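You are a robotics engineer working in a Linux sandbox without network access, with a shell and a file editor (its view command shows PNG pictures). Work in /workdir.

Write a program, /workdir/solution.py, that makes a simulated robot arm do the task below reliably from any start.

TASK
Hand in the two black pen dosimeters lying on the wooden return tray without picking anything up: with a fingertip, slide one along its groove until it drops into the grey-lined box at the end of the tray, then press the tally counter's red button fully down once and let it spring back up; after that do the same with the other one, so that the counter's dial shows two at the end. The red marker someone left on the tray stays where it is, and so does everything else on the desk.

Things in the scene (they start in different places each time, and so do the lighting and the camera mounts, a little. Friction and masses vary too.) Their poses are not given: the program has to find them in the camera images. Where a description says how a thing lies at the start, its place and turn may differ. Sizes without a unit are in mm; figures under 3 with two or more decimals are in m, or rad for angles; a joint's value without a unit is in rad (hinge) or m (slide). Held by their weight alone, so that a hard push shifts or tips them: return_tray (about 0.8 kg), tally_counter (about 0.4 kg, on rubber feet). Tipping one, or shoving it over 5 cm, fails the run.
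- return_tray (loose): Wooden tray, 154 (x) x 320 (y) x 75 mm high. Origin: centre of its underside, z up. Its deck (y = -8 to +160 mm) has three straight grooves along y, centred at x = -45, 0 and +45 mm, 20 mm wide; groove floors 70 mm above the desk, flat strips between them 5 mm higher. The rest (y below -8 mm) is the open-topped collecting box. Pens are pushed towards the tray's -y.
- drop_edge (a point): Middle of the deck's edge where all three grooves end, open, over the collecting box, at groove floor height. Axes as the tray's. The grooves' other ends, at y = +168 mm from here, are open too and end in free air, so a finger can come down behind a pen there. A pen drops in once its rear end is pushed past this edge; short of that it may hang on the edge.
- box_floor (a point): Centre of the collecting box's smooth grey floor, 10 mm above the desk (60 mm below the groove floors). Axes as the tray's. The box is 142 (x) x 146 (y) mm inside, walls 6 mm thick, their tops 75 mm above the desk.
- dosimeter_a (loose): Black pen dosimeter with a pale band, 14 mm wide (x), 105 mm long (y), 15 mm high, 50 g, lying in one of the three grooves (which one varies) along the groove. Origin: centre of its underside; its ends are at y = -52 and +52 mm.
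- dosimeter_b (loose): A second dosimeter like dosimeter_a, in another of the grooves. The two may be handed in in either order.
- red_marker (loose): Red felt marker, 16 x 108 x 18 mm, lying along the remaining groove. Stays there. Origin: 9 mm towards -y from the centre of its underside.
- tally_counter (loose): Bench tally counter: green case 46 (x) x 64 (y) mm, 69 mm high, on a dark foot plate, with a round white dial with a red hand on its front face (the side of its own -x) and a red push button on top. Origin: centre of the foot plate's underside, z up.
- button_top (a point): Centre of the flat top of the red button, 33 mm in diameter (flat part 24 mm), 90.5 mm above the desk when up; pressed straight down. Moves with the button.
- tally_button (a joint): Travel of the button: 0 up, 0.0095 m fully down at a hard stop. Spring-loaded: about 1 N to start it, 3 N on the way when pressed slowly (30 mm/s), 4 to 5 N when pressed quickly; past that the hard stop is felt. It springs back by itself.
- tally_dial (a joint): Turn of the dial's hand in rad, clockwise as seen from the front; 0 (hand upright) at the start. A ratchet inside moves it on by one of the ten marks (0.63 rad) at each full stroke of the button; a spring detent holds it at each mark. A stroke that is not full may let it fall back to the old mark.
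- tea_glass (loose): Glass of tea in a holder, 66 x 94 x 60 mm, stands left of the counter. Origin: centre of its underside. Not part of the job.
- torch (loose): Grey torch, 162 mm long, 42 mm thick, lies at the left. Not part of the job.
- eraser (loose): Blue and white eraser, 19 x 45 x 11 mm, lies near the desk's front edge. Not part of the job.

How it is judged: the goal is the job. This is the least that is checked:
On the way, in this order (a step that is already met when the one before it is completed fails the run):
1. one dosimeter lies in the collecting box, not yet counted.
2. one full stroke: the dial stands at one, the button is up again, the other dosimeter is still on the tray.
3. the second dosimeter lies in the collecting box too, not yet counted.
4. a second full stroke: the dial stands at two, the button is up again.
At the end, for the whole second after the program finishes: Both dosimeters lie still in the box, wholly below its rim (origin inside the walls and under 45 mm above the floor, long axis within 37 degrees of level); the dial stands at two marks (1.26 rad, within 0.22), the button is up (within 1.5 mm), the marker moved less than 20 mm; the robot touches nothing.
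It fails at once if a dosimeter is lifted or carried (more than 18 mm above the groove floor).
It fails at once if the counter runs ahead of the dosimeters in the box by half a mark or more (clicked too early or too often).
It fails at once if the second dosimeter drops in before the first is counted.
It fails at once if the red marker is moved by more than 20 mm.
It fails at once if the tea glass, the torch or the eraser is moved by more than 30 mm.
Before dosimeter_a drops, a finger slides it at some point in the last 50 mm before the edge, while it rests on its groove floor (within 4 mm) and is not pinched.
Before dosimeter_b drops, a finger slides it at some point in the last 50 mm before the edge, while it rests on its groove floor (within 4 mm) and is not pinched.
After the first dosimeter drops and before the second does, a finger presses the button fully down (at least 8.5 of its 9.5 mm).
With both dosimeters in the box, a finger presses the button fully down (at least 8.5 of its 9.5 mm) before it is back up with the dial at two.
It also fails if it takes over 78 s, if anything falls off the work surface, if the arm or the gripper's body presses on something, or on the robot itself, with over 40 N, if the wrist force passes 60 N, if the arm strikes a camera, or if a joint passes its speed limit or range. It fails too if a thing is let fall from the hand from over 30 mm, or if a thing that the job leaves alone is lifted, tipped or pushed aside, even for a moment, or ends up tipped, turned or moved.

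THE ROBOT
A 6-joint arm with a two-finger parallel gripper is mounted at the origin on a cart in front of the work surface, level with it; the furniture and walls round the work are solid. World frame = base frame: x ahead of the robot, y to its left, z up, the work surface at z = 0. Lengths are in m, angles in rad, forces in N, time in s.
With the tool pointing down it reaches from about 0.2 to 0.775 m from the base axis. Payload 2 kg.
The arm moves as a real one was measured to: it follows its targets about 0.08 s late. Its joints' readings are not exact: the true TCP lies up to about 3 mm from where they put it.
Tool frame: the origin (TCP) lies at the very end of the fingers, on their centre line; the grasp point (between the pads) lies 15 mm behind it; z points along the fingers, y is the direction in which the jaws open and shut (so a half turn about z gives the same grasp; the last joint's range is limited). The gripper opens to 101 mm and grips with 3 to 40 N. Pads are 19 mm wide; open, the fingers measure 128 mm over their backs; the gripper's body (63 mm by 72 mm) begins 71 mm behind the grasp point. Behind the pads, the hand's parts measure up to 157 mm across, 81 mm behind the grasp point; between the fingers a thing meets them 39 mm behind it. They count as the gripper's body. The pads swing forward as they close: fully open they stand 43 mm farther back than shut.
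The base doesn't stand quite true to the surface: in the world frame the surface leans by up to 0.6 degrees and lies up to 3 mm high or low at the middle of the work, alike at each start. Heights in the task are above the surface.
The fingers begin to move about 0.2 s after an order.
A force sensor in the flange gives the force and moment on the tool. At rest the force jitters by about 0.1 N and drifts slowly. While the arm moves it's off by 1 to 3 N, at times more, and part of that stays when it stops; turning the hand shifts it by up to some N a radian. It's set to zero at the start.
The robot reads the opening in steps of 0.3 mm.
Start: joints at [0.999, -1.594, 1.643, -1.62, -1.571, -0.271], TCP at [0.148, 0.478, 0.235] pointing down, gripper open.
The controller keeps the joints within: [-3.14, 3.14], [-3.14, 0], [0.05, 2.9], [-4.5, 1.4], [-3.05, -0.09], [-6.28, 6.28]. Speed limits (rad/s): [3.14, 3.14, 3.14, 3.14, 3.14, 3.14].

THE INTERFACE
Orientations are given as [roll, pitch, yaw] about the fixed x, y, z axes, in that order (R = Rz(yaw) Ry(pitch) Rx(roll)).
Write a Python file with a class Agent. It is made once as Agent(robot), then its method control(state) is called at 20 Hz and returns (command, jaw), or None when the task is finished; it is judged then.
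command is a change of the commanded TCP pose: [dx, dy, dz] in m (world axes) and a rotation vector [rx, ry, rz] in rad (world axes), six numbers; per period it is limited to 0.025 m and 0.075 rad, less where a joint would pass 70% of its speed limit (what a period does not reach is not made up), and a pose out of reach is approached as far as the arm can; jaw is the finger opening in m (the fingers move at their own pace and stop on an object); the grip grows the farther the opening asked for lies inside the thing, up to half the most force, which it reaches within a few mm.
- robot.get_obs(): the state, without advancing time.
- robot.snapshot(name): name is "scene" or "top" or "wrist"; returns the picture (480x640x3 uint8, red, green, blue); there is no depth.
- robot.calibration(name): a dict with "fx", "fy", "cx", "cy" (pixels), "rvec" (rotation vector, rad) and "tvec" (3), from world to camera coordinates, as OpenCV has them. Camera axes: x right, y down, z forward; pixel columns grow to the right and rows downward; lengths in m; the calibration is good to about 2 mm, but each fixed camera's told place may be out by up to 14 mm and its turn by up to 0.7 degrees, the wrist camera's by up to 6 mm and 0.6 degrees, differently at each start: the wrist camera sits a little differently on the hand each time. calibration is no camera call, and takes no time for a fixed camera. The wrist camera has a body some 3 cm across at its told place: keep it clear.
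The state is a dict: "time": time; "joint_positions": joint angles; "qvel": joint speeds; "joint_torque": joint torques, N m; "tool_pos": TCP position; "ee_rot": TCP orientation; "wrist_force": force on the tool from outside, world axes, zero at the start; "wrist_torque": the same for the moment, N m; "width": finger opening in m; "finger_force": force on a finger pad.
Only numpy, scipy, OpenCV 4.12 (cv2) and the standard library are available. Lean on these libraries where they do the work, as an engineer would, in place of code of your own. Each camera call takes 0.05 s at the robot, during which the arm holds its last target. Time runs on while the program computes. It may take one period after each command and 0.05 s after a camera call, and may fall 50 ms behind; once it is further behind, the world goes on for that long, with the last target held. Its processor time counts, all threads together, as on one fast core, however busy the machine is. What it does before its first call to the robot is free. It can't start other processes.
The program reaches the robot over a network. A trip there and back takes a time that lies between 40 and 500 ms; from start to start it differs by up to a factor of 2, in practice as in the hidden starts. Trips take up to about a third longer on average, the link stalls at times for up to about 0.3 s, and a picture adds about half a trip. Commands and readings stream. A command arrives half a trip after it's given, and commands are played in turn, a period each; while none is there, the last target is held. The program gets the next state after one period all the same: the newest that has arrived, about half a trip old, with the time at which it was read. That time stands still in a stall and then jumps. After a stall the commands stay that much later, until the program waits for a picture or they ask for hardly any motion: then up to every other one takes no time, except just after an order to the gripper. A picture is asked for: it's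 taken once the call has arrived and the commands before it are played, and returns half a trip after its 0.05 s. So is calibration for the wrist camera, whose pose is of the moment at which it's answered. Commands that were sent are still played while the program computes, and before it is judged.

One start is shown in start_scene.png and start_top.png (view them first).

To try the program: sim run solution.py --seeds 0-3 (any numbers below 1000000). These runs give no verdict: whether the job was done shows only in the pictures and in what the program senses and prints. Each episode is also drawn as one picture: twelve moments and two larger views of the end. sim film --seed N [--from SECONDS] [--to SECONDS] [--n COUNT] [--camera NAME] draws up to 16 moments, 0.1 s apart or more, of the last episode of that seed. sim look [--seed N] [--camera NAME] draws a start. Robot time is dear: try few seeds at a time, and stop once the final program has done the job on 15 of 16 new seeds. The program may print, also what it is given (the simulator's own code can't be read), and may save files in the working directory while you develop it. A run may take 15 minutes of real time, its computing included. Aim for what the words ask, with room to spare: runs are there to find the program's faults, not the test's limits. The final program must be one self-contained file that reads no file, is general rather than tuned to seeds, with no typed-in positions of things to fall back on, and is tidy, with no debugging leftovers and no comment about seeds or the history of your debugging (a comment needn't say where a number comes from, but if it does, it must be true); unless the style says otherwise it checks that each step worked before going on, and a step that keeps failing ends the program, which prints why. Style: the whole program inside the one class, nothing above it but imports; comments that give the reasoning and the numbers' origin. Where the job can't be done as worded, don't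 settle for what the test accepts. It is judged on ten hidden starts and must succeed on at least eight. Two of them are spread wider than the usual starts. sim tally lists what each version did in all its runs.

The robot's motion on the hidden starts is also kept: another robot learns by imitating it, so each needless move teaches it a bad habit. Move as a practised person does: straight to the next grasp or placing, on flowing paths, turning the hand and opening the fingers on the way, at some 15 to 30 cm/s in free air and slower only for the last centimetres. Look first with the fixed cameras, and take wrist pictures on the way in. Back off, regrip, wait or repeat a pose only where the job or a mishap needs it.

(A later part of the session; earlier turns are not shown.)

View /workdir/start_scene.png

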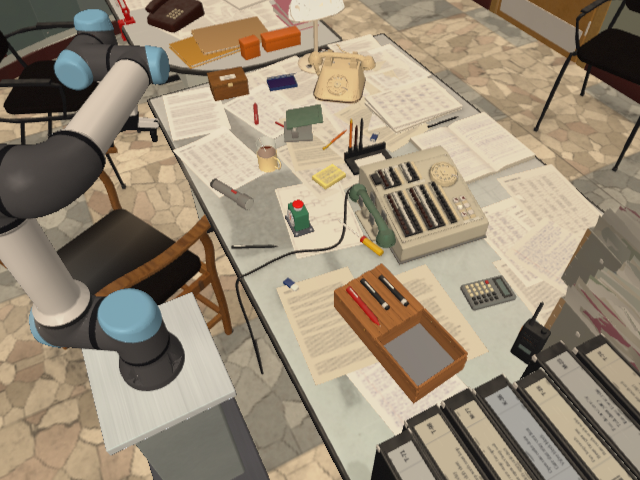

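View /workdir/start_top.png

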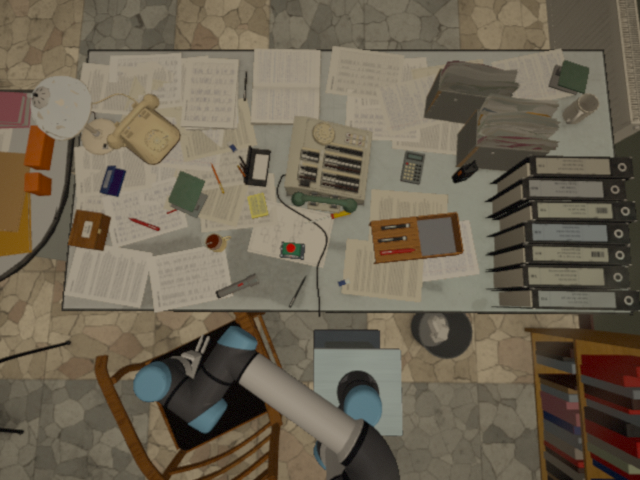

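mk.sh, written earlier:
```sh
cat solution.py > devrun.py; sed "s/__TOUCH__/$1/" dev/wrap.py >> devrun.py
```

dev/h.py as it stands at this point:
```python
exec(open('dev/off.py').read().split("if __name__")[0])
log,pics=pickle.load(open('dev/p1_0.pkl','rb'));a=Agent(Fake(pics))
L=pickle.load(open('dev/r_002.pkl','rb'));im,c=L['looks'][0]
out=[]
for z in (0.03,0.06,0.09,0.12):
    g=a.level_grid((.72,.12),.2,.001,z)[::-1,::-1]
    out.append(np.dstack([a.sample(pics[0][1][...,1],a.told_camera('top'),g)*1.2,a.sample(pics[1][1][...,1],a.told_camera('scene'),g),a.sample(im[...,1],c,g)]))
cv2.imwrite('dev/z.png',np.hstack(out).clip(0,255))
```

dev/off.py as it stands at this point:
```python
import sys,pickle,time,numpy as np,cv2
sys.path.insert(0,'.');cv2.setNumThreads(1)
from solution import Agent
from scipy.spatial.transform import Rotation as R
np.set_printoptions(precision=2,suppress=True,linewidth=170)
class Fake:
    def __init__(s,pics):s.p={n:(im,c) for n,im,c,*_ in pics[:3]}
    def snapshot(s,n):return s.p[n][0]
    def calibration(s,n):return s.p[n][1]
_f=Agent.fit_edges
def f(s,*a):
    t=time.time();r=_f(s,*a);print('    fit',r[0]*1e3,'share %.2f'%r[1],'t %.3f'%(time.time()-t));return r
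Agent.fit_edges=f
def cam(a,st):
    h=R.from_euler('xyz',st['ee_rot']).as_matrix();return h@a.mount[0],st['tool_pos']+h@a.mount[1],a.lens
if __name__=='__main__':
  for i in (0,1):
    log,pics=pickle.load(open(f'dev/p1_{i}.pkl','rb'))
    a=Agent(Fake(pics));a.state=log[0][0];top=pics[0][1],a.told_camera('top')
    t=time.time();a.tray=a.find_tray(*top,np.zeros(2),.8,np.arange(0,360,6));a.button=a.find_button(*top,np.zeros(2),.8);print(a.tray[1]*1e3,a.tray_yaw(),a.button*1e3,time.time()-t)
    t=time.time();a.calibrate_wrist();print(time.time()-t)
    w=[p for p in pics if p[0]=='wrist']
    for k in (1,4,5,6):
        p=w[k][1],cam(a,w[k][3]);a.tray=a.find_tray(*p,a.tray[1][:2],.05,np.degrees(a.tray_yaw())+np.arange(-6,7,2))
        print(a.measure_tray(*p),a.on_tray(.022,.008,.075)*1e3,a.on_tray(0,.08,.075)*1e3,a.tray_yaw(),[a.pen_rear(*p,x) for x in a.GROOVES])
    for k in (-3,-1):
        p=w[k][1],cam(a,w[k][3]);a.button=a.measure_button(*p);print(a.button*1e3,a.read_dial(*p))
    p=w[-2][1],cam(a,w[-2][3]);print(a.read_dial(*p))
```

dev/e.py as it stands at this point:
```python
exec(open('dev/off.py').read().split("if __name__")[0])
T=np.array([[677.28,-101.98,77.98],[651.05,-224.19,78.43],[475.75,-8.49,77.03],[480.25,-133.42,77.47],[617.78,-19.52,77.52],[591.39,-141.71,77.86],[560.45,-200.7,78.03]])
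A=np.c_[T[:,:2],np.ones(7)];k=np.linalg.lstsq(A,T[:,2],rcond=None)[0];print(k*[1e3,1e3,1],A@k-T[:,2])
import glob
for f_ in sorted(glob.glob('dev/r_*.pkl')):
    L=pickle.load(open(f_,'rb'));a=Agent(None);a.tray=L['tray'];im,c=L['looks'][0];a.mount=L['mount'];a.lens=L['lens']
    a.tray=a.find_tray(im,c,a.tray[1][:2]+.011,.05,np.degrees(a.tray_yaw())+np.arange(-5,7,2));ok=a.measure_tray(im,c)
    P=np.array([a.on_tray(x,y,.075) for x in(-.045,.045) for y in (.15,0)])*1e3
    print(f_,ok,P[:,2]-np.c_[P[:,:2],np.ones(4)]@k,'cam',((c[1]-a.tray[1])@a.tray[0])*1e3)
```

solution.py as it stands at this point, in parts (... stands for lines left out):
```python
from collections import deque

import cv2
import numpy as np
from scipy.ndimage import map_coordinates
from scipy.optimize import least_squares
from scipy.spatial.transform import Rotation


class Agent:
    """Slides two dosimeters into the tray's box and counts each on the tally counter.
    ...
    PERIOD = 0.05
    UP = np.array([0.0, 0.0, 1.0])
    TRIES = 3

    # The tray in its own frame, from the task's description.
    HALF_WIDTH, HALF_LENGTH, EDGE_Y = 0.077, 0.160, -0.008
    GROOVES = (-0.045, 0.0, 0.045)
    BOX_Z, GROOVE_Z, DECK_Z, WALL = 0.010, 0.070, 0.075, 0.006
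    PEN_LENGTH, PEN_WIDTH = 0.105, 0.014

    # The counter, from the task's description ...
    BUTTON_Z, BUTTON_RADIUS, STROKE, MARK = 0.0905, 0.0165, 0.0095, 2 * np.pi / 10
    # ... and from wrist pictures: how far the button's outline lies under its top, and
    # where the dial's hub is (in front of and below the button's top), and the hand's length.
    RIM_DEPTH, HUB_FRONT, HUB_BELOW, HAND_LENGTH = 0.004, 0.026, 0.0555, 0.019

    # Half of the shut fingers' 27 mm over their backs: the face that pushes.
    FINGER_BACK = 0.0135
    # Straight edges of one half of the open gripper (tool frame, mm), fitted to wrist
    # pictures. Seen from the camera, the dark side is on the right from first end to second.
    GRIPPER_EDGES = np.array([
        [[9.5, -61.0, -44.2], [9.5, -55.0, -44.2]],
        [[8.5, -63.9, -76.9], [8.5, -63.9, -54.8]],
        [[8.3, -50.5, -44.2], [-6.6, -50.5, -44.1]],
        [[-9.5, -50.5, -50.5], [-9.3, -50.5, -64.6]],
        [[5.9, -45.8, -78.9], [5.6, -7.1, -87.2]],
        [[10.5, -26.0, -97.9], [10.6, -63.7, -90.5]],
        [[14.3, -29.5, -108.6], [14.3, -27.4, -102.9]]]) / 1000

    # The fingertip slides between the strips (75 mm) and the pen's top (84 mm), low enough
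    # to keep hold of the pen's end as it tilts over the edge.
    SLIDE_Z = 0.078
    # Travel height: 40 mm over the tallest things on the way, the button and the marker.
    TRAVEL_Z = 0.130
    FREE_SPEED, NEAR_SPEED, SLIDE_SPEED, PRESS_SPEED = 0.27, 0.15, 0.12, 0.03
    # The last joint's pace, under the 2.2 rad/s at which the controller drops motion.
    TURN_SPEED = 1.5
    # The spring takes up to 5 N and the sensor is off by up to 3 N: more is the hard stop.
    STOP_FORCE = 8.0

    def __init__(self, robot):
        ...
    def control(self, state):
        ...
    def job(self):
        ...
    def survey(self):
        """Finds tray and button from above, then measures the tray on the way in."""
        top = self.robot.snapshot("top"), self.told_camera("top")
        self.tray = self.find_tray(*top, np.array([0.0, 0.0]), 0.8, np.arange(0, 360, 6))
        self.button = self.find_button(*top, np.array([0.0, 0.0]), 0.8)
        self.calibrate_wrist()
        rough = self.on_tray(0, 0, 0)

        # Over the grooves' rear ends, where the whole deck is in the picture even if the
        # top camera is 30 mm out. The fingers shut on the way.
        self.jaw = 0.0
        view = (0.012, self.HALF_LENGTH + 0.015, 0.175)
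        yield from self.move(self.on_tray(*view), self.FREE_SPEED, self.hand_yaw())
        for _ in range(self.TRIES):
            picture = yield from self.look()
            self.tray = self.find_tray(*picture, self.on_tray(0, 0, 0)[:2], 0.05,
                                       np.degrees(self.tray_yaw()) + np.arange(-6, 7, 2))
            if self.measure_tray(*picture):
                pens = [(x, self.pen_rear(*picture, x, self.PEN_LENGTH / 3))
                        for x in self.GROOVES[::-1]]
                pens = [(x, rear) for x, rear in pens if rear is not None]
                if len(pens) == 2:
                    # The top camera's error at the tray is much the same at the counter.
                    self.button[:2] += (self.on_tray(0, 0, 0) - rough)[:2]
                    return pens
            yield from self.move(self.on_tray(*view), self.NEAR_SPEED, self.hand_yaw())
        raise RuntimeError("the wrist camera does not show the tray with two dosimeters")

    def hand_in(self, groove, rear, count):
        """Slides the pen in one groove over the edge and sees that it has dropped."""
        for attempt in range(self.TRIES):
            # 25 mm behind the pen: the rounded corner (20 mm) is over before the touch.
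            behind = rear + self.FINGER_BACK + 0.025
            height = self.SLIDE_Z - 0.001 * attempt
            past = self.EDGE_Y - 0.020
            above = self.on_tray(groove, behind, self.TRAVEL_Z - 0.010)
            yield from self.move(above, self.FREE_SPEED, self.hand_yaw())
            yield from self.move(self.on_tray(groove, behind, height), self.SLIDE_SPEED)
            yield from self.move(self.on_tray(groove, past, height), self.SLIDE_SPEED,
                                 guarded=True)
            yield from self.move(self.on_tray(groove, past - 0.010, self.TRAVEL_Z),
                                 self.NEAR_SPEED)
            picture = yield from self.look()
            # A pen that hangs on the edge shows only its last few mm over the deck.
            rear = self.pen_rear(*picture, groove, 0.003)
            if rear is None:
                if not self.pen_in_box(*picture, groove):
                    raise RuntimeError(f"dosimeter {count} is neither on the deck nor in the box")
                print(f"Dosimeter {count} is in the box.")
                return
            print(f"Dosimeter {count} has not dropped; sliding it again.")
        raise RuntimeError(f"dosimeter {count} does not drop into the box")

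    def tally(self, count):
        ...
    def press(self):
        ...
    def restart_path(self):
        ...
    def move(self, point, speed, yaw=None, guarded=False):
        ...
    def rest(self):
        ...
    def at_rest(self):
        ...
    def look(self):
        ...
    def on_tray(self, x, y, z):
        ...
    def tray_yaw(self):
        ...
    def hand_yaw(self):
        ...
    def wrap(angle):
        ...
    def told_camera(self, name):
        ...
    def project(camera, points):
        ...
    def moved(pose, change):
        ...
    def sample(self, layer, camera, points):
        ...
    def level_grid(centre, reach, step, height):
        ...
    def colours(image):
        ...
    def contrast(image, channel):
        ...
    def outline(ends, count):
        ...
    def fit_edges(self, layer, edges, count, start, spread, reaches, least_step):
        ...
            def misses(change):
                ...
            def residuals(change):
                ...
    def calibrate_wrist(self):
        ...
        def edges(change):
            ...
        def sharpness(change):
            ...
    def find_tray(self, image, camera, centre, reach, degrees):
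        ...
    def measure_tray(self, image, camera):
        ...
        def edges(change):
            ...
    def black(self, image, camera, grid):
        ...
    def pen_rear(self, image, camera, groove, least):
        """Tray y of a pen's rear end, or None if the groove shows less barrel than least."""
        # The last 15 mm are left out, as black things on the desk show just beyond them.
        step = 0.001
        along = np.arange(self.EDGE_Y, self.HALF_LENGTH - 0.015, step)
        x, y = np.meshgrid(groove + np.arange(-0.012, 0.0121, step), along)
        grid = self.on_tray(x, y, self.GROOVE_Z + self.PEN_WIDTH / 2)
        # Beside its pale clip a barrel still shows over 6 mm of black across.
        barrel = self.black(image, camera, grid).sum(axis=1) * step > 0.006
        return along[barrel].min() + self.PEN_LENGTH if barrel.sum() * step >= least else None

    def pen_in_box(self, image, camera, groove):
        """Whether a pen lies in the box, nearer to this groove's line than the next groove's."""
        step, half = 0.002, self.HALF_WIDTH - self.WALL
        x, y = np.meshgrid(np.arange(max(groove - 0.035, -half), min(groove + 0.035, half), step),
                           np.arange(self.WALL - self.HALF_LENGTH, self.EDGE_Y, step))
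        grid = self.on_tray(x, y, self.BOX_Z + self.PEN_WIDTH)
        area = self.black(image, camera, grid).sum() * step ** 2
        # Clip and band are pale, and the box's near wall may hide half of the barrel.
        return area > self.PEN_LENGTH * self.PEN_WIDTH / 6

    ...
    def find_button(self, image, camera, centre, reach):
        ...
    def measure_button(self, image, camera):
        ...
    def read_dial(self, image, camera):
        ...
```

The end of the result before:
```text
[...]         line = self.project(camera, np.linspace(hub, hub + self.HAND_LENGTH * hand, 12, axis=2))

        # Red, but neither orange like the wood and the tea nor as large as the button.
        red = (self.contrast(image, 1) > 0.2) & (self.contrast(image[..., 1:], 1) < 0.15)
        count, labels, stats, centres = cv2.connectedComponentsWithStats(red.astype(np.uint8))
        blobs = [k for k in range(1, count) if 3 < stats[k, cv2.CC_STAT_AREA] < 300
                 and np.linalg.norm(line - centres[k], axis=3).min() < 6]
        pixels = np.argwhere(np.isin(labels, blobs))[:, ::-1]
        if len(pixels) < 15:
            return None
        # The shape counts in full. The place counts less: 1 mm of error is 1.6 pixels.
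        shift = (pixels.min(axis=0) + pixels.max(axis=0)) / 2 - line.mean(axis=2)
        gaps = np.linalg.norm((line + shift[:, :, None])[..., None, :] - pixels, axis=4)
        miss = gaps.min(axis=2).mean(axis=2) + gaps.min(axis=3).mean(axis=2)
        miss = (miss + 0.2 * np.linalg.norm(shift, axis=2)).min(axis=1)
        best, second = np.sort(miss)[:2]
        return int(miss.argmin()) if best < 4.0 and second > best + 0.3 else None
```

```bash
cd /workdir; cat > dev/e7.py <<'E'
import glob
exec(open('dev/off.py').read().split("if __name__")[0]);Agent.fit_edges=_f
for f_ in sorted(glob.glob('dev/r_*.pkl')):
    L=pickle.load(open(f_,'rb'));fk=Fake([]);fk.p={n:(im,L['cal'].get(n)) for n,im,_ in L['pics'][:2]};a=Agent(fk);a.state=L['st'][0][0];a.calibrate_wrist();K=L['looks'];a.tray=L['tray']
    if len(K)<6:continue
    g=[x for x in a.GROOVES if a.pen_rear(*K[0],x,.035)][::-1];o=[]
    for k,gx in ((1,g[0]),(4,g[1]),(1,g[1])):
        x,y=np.meshgrid(np.arange(max(gx-.035,-.071),min(gx+.035,.071),.002),np.arange(-.154,-.008,.002));G=a.on_tray(x,y,.024);im,c=K[k]
        seen=a.sample(~a.hidden,c,G)>.99;v=a.sample(im.max(2),c,G);cl=a.sample(a.contrast(im,2),c,G)<.16;v/=np.percentile(v[seen],65)
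        o.append([int((seen&cl&(v<t)).sum()*4) for t in (.55,.65,.72)])
    print(f_,o)
cv2.imwrite('dev/z.png',pickle.load(open('dev/r_007.pkl','rb'))['looks'][1][0][...,::-1])
E
python3 dev/e7.py
```

View /workdir/dev/z.png

```text
dev/r_000.pkl [[1068, 1068, 1072], [952, 988, 1128], [0, 96, 228]]
dev/r_001.pkl [[1064, 1084, 1288], [1052, 1060, 1068], [0, 0, 0]]
dev/r_002.pkl [[1020, 1048, 1052], [964, 1060, 1116], [0, 0, 0]]
dev/r_004.pkl [[1156, 1156, 1164], [1080, 1104, 1132], [0, 0, 0]]
dev/r_005.pkl [[1136, 1144, 1152], [960, 1032, 1112], [0, 0, 0]]
dev/r_006.pkl [[1056, 1064, 1064], [1068, 1084, 1180], [0, 0, 0]]
dev/r_007.pkl [[1188, 1340, 1448], [2032, 2064, 2120], [260, 260, 260]]
dev/r_008.pkl [[1076, 1088, 1088], [1084, 1132, 1140], [0, 0, 0]]
dev/r_009.pkl [[1128, 1136, 1136], [1116, 1148, 1152], [4, 12, 16]]
dev/r_010.pkl [[1120, 1152, 1160], [868, 1020, 1048], [0, 0, 0]]
dev/r_011.pkl [[1104, 1152, 1172], [1140, 1152, 1160], [0, 0, 0]]
dev/r_012.pkl [[1128, 1140, 1144], [1072, 1072, 1076], [0, 0, 0]]
dev/r_013.pkl [[1112, 1160, 1168], [972, 1088, 1168], [0, 0, 8]]
dev/r_014.pkl [[1000, 1196, 1260], [1012, 1124, 1140], [0, 4, 40]]
```

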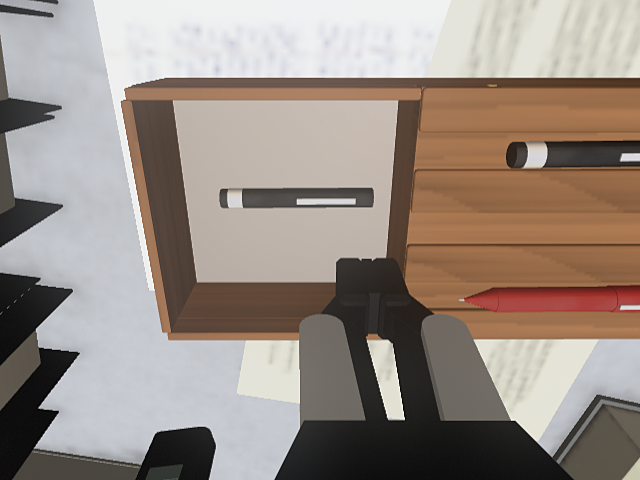

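```bash
cd /workdir; python3 - <<'E'
s=open('solution.py').read()
def rep(a,b):
    global s
    assert s.count(a)==1,a
    s=s.replace(a,b)
rep("self.PEN_WIDTH / 6","self.PEN_WIDTH / 3")
rep("# Clip and band are pale, and the box's near wall may hide half of the barrel.","# Clip and band are pale, and the box's near wall may hide some of the barrel.")
rep('''    # ... and from wrist pictures: how far the button's outline lies under its top, and
    # where the dial's hub is (in front of and below the button's top), and the hand's length.
''','''    # ... and as estimated from wrist pictures: how far the button's outline lies under its
    # top, how far the dial's hub is in front of and below that top, and the hand's length.
''')
rep("# Travel height: 40 mm over the tallest things on the way, the button and the marker.","# Travel height: some 40 mm over the button (90.5 mm) and the marker (88 mm).")
rep('''    FREE_SPEED, NEAR''','''    # In m/s. The press keeps to the 30 mm/s at which the task gives the spring as 3 N.
    FREE_SPEED, NEAR''')
rep('''        self.tray = self.find_tray(*top, np.array([0.0, 0.0]), 0.8, np.arange(0, 360, 6))
        self.button = self.find_button(*top, np.array([0.0, 0.0]), 0.8)
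''','''        base, reach = np.zeros(2), 0.8  # Everything within the arm's reach is searched.
        self.tray = self.find_tray(*top, base, reach, np.arange(0, 360, 6))
        self.button = self.find_button(*top, base, reach)
''')
rep('''            height = self.SLIDE_Z - 0.001 * attempt
''','''            # A second try goes lower, in case the fingertip rode over the pen.
            height = self.SLIDE_Z - 0.001 * attempt
            # Here the whole fingertip is over the box, so the pen cannot hang on the edge.
''')
open('solution.py','w').write(s)
E
sim run solution.py --seeds 200-207 | grep -v drawn
```

```text
seed 200: ran (22.88 s, 0.23 s of it while the program computed)
  peaks (forces smoothed over 0.04 s; joint_speed as a share of its limit): {'wrist_N': 11.17, 'joint_speed': 0.4}
  printed:
    Dosimeter 1 is in the box.
    Stroke 1 reached the hard stop; the dial shows 1.
    Dosimeter 2 is in the box.
    Stroke 2 reached the hard stop; the dial shows 2.
    Both dosimeters are in the box and counted.
seed 201: ran (6.37 s, 0.22 s of it while the program computed)
  peaks (forces smoothed over 0.04 s; joint_speed as a share of its limit): {'wrist_N': 1.4, 'joint_speed': 0.47}
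  printed:
    Giving up: the wrist camera does not show the tray with two dosimeters
seed 202: ran (21.36 s, 0.27 s of it while the program computed)
  peaks (forces smoothed over 0.04 s; joint_speed as a share of its limit): {'wrist_N': 11.44, 'joint_speed': 0.5}
  printed:
    Dosimeter 1 is in the box.
    Stroke 1 reached the hard stop; the dial shows 1.
    Dosimeter 2 is in the box.
    Stroke 2 reached the hard stop; the dial shows 2.
    Both dosimeters are in the box and counted.
seed 203: ran (22.52 s, 0.23 s of it while the program computed)
  peaks (forces smoothed over 0.04 s; joint_speed as a share of its limit): {'wrist_N': 9.54, 'joint_speed': 0.45}
  printed:
    Dosimeter 1 is in the box.
    Stroke 1 reached the hard stop; the dial shows 1.
    Dosimeter 2 is in the box.
    Stroke 2 reached the hard stop; the dial shows 2.
    Both dosimeters are in the box and counted.
seed 204: ran (19.8 s, 0.23 s of it while the program computed)
  peaks (forces smoothed over 0.04 s; joint_speed as a share of its limit): {'wrist_N': 12.05, 'joint_speed': 0.46}
  printed:
    Dosimeter 1 is in the box.
    Stroke 1 reached the hard stop; the dial shows 1.
    Dosimeter 2 is in the box.
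    Stroke 2 reached the hard stop; the dial shows 2.
    Both dosimeters are in the box and counted.
seed 205: stopped at 4.37 s: the force at the wrist passed 60 N (4.37 s, 0.17 s of it while the program computed)
  peaks (forces smoothed over 0.04 s; joint_speed as a share of its limit): {'wrist_N': 60.18, 'joint_speed': 0.47}
  printed:
    Giving up: the finger is blocked on the tray
seed 206: ran (21.47 s, 0.27 s of it while the program computed)
  peaks (forces smoothed over 0.04 s; joint_speed as a share of its limit): {'wrist_N': 11.13, 'joint_speed': 0.44}
  printed:
    Dosimeter 1 is in the box.
    Stroke 1 reached the hard stop; the dial shows 1.
    Dosimeter 2 is in the box.
    Stroke 2 reached the hard stop; the dial shows 2.
    Both dosimeters are in the box and counted.
seed 207: ran (24.35 s, 0.23 s of it while the program computed)
  peaks (forces smoothed over 0.04 s; joint_speed as a share of its limit): {'wrist_N': 12.65, 'joint_speed': 0.43}
  printed:
    Dosimeter 1 is in the box.
    Stroke 1 reached the hard stop; the dial shows 1.
    Dosimeter 2 is in the box.
    Stroke 2 reached the hard stop; the dial shows 2.
    Both dosimeters are in the box and counted.
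8 run
```

```bash
cd /workdir; sim film --seed 205 --from 2.6 --to 4.4 --n 8 --camera wrist; sim film --seed 201 --from 3 --to 6.3 --n 4 --camera wrist; ls -t pics | head -12
```

```text
picture: /workdir/pics/part_0_205.png
picture: /workdir/pics/part_1_201.png
part_1_201.png
part_0_205.png
film_28_207.png
film_28_206.png
film_28_205.png
film_28_204.png
film_28_203.png
film_28_202.png
film_28_201.png
film_28_200.png
film_20_18.png
film_19_17.png
```

View /workdir/pics/part_0_205.png

View /workdir/pics/film_28_205.png

View /workdir/pics/film_28_201.png

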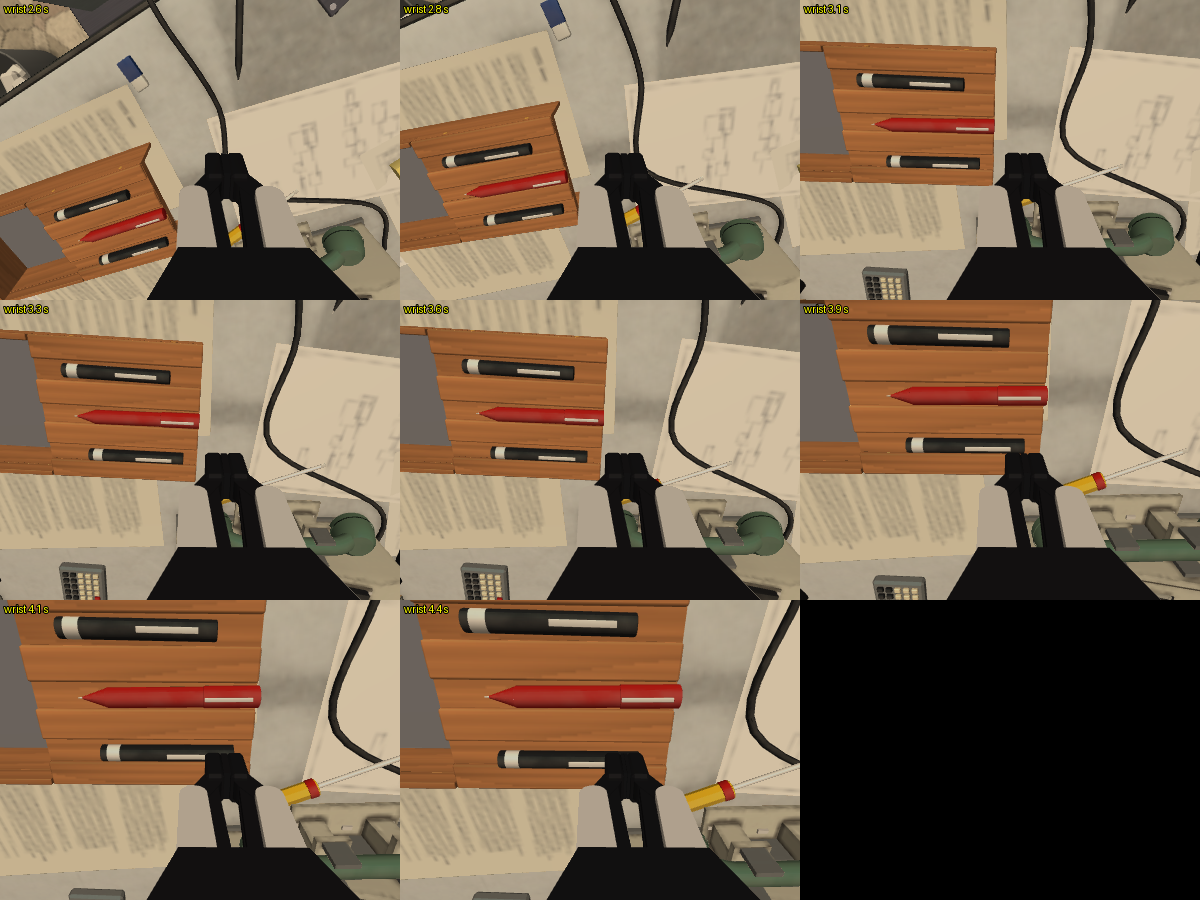

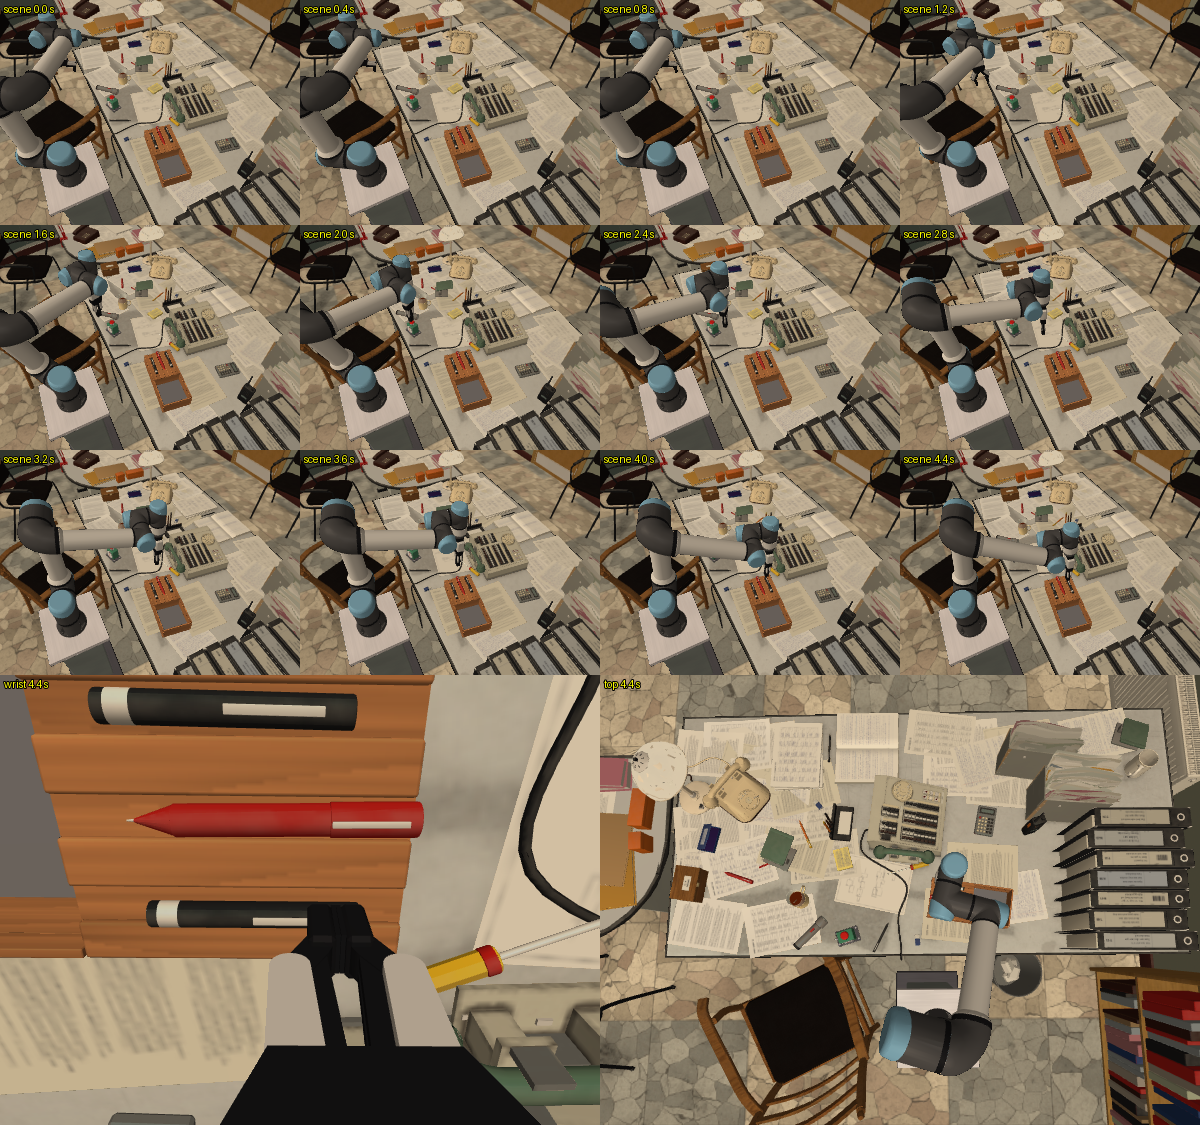

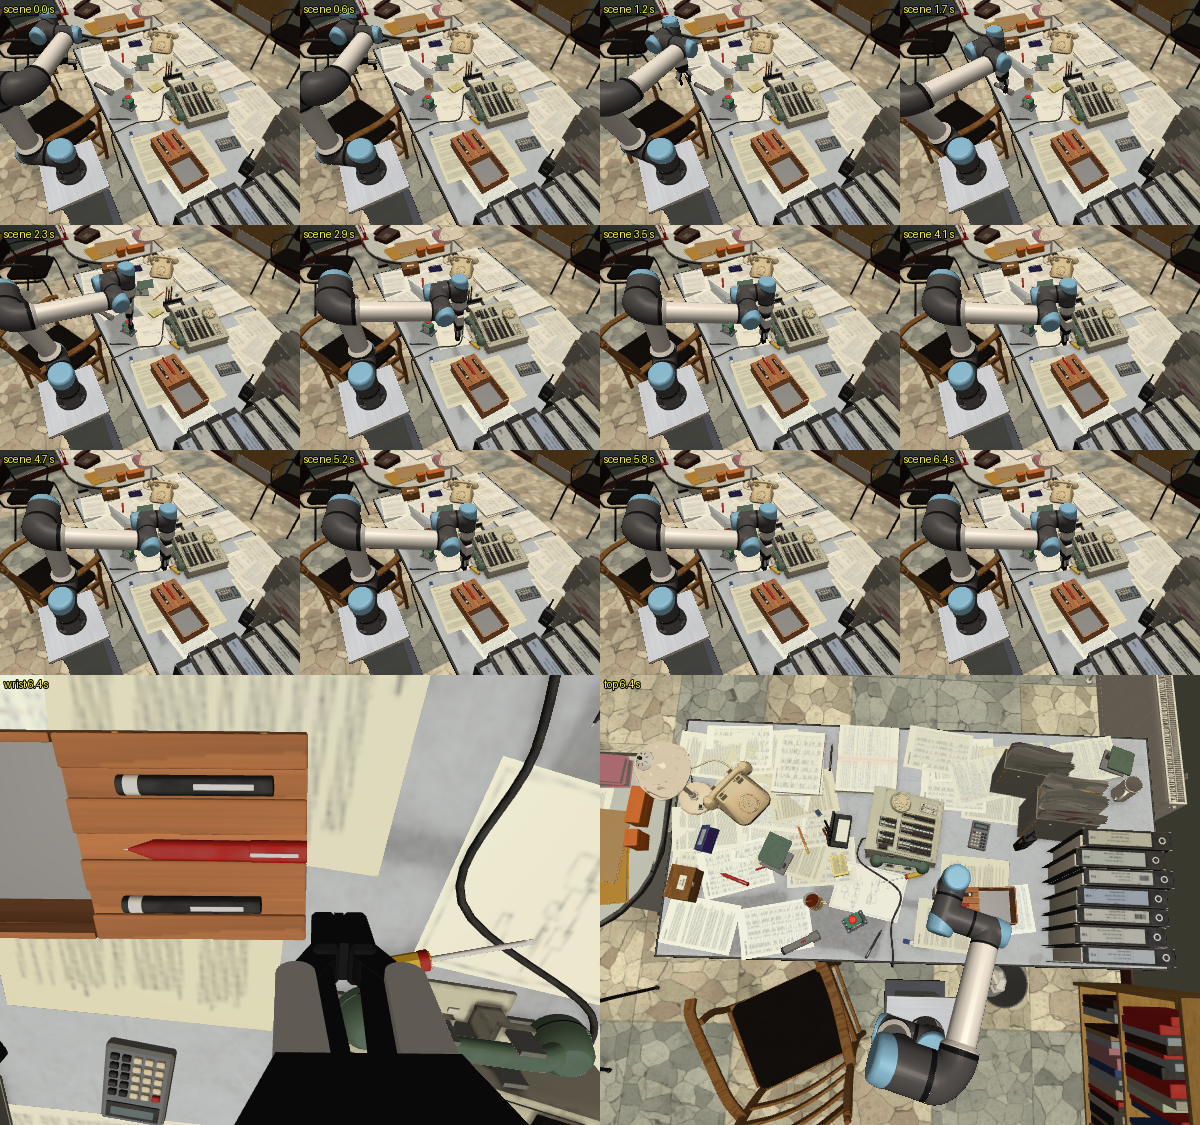

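```bash
cd /workdir; python3 - <<'E'
s=open('solution.py').read()
def rep(a,b):
    global s
    assert s.count(a)==1,a
    s=s.replace(a,b)
rep('''        return along[barrel].min() + self.PEN_LENGTH if barrel.sum() * step >= least else None
''','''        # The longest black stretch is the barrel, from the pale band to the rear end.
        runs, _ = label(barrel)
        stretch = along[barrel & (runs == np.bincount(runs, barrel).argmax())]
        if len(stretch) * step < least:
            return None
        # Its rear may be out of view. Erring backwards is safe, forwards lands on the pen.
        return max(stretch[-1], stretch[0] + self.BARREL)
''')
rep("import map_coordinates","import label, map_coordinates")
rep("    PEN_LENGTH, PEN_WIDTH = 0.105, 0.014\n","    PEN_LENGTH, PEN_WIDTH = 0.105, 0.014\n    # From the pale band to the pen's rear end, measured in wrist pictures.\n    BARREL = 0.090\n")
open('solution.py','w').write(s)
E
sh dev/mk.sh False; sim run devrun.py --seeds 201 | grep -v drawn
cat > dev/e8.py <<'E'
import glob
exec(open('dev/off.py').read().split("if __name__")[0]);Agent.fit_edges=_f
out=[];ims=[]
for f_ in sorted(glob.glob('dev/r_*.pkl')):
    L=pickle.load(open(f_,'rb'));fk=Fake([]);fk.p={n:(im,L['cal'].get(n)) for n,im,_ in L['pics'][:2]};a=Agent(fk);a.state=L['st'][0][0];a.calibrate_wrist();K=L['looks'];a.tray=L['tray'];a.measure_tray(*K[0]);ims.append(K[0])
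    al=np.arange(-.008,.16,.001);x,y=np.meshgrid(np.arange(-.06,.06,.001),al);G=a.on_tray(x,y,.077)
    rgb=np.dstack([a.sample(K[0][0][...,k],K[0][1],G) for k in (2,1,0)]).astype(np.uint8);m=np.zeros_like(rgb);print(f_,end=' ')
    for g in a.GROOVES:
        i=int(round((g+.06)*1e3));b=a.black(*K[0],G[:,i-12:i+13]);m[:,i-12:i+13]=b[...,None]*255
        from scipy.ndimage import label
        bb=b.sum(1)>6;r,_=label(bb);st=al[bb&(r==np.bincount(r,bb).argmax())];print(np.round(st[[0,-1]]*1e3) if len(st) else None,end=' ')
    print();out.append(np.vstack([rgb,m]))
z=np.hstack(out);zz=[]
for h in (.04,.06,.08,.1):
    g=a.level_grid((.69,.07),.12,.0005,h)[::-1,::-1]
    zz.append(np.dstack([a.sample(ims[k][0][...,1],ims[k][1],g) for k in (2,0,3)]).astype(np.uint8))
zz=np.hstack(zz);cv2.imwrite('dev/z.png',np.vstack([z[:,:1920],zz[:,:1920]]))
E
python3 dev/e8.py
```

View /workdir/dev/z.png

```text
seed 201: ran (6.47 s, 0.33 s of it while the program computed)
  peaks (forces smoothed over 0.04 s; joint_speed as a share of its limit): {'wrist_N': 1.4, 'joint_speed': 0.47}
  printed:
       fit [-0.11  2.87 -2.96  6.24  2.71 -6.16] 0.91
       fit [-1.26 -0.36  2.12 -1.31  0.69  7.95] 0.96
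       fit [-0.3  -0.57  2.33 -2.83 -0.04 -0.8 ] 1.00
       fit [ 0.    0.23  2.25 -1.41  0.07 -0.12] 1.00
    Giving up: the wrist camera does not show the tray with two dosimeters
    /workdir/dev/r_015.pkl
1 run
dev/r_000.pkl [ 42. 133.] None [ 51. 142.] 
dev/r_001.pkl None [ 37. 128.] [ 47. 138.] 
dev/r_002.pkl None [ 48. 139.] [ 49. 140.] 
dev/r_003.pkl None [ 45. 135.] [ 38. 129.] 
dev/r_004.pkl None [ 44. 135.] [ 44. 135.] 
dev/r_005.pkl [ 42. 133.] [ 56. 147.] None 
dev/r_006.pkl None [ 37. 128.] [ 56. 147.] 
dev/r_007.pkl [ 54. 145.] [ 88. 135.] None 
dev/r_008.pkl None [ 54. 145.] [ 50. 141.] 
dev/r_009.pkl [ 38. 130.] None [ 38. 130.] 
dev/r_010.pkl [ 55. 145.] [-8. -6.] [ 40. 131.] 
dev/r_011.pkl None [ 45. 135.] [ 38. 129.] 
dev/r_012.pkl [ 34. 125.] None [49. 87.] 
dev/r_013.pkl [ 42. 133.] None [ 55. 146.] 
dev/r_014.pkl [ 37. 128.] [55. 94.] None 
dev/r_015.pkl [123. 134.] None [ 32. 125.]
```

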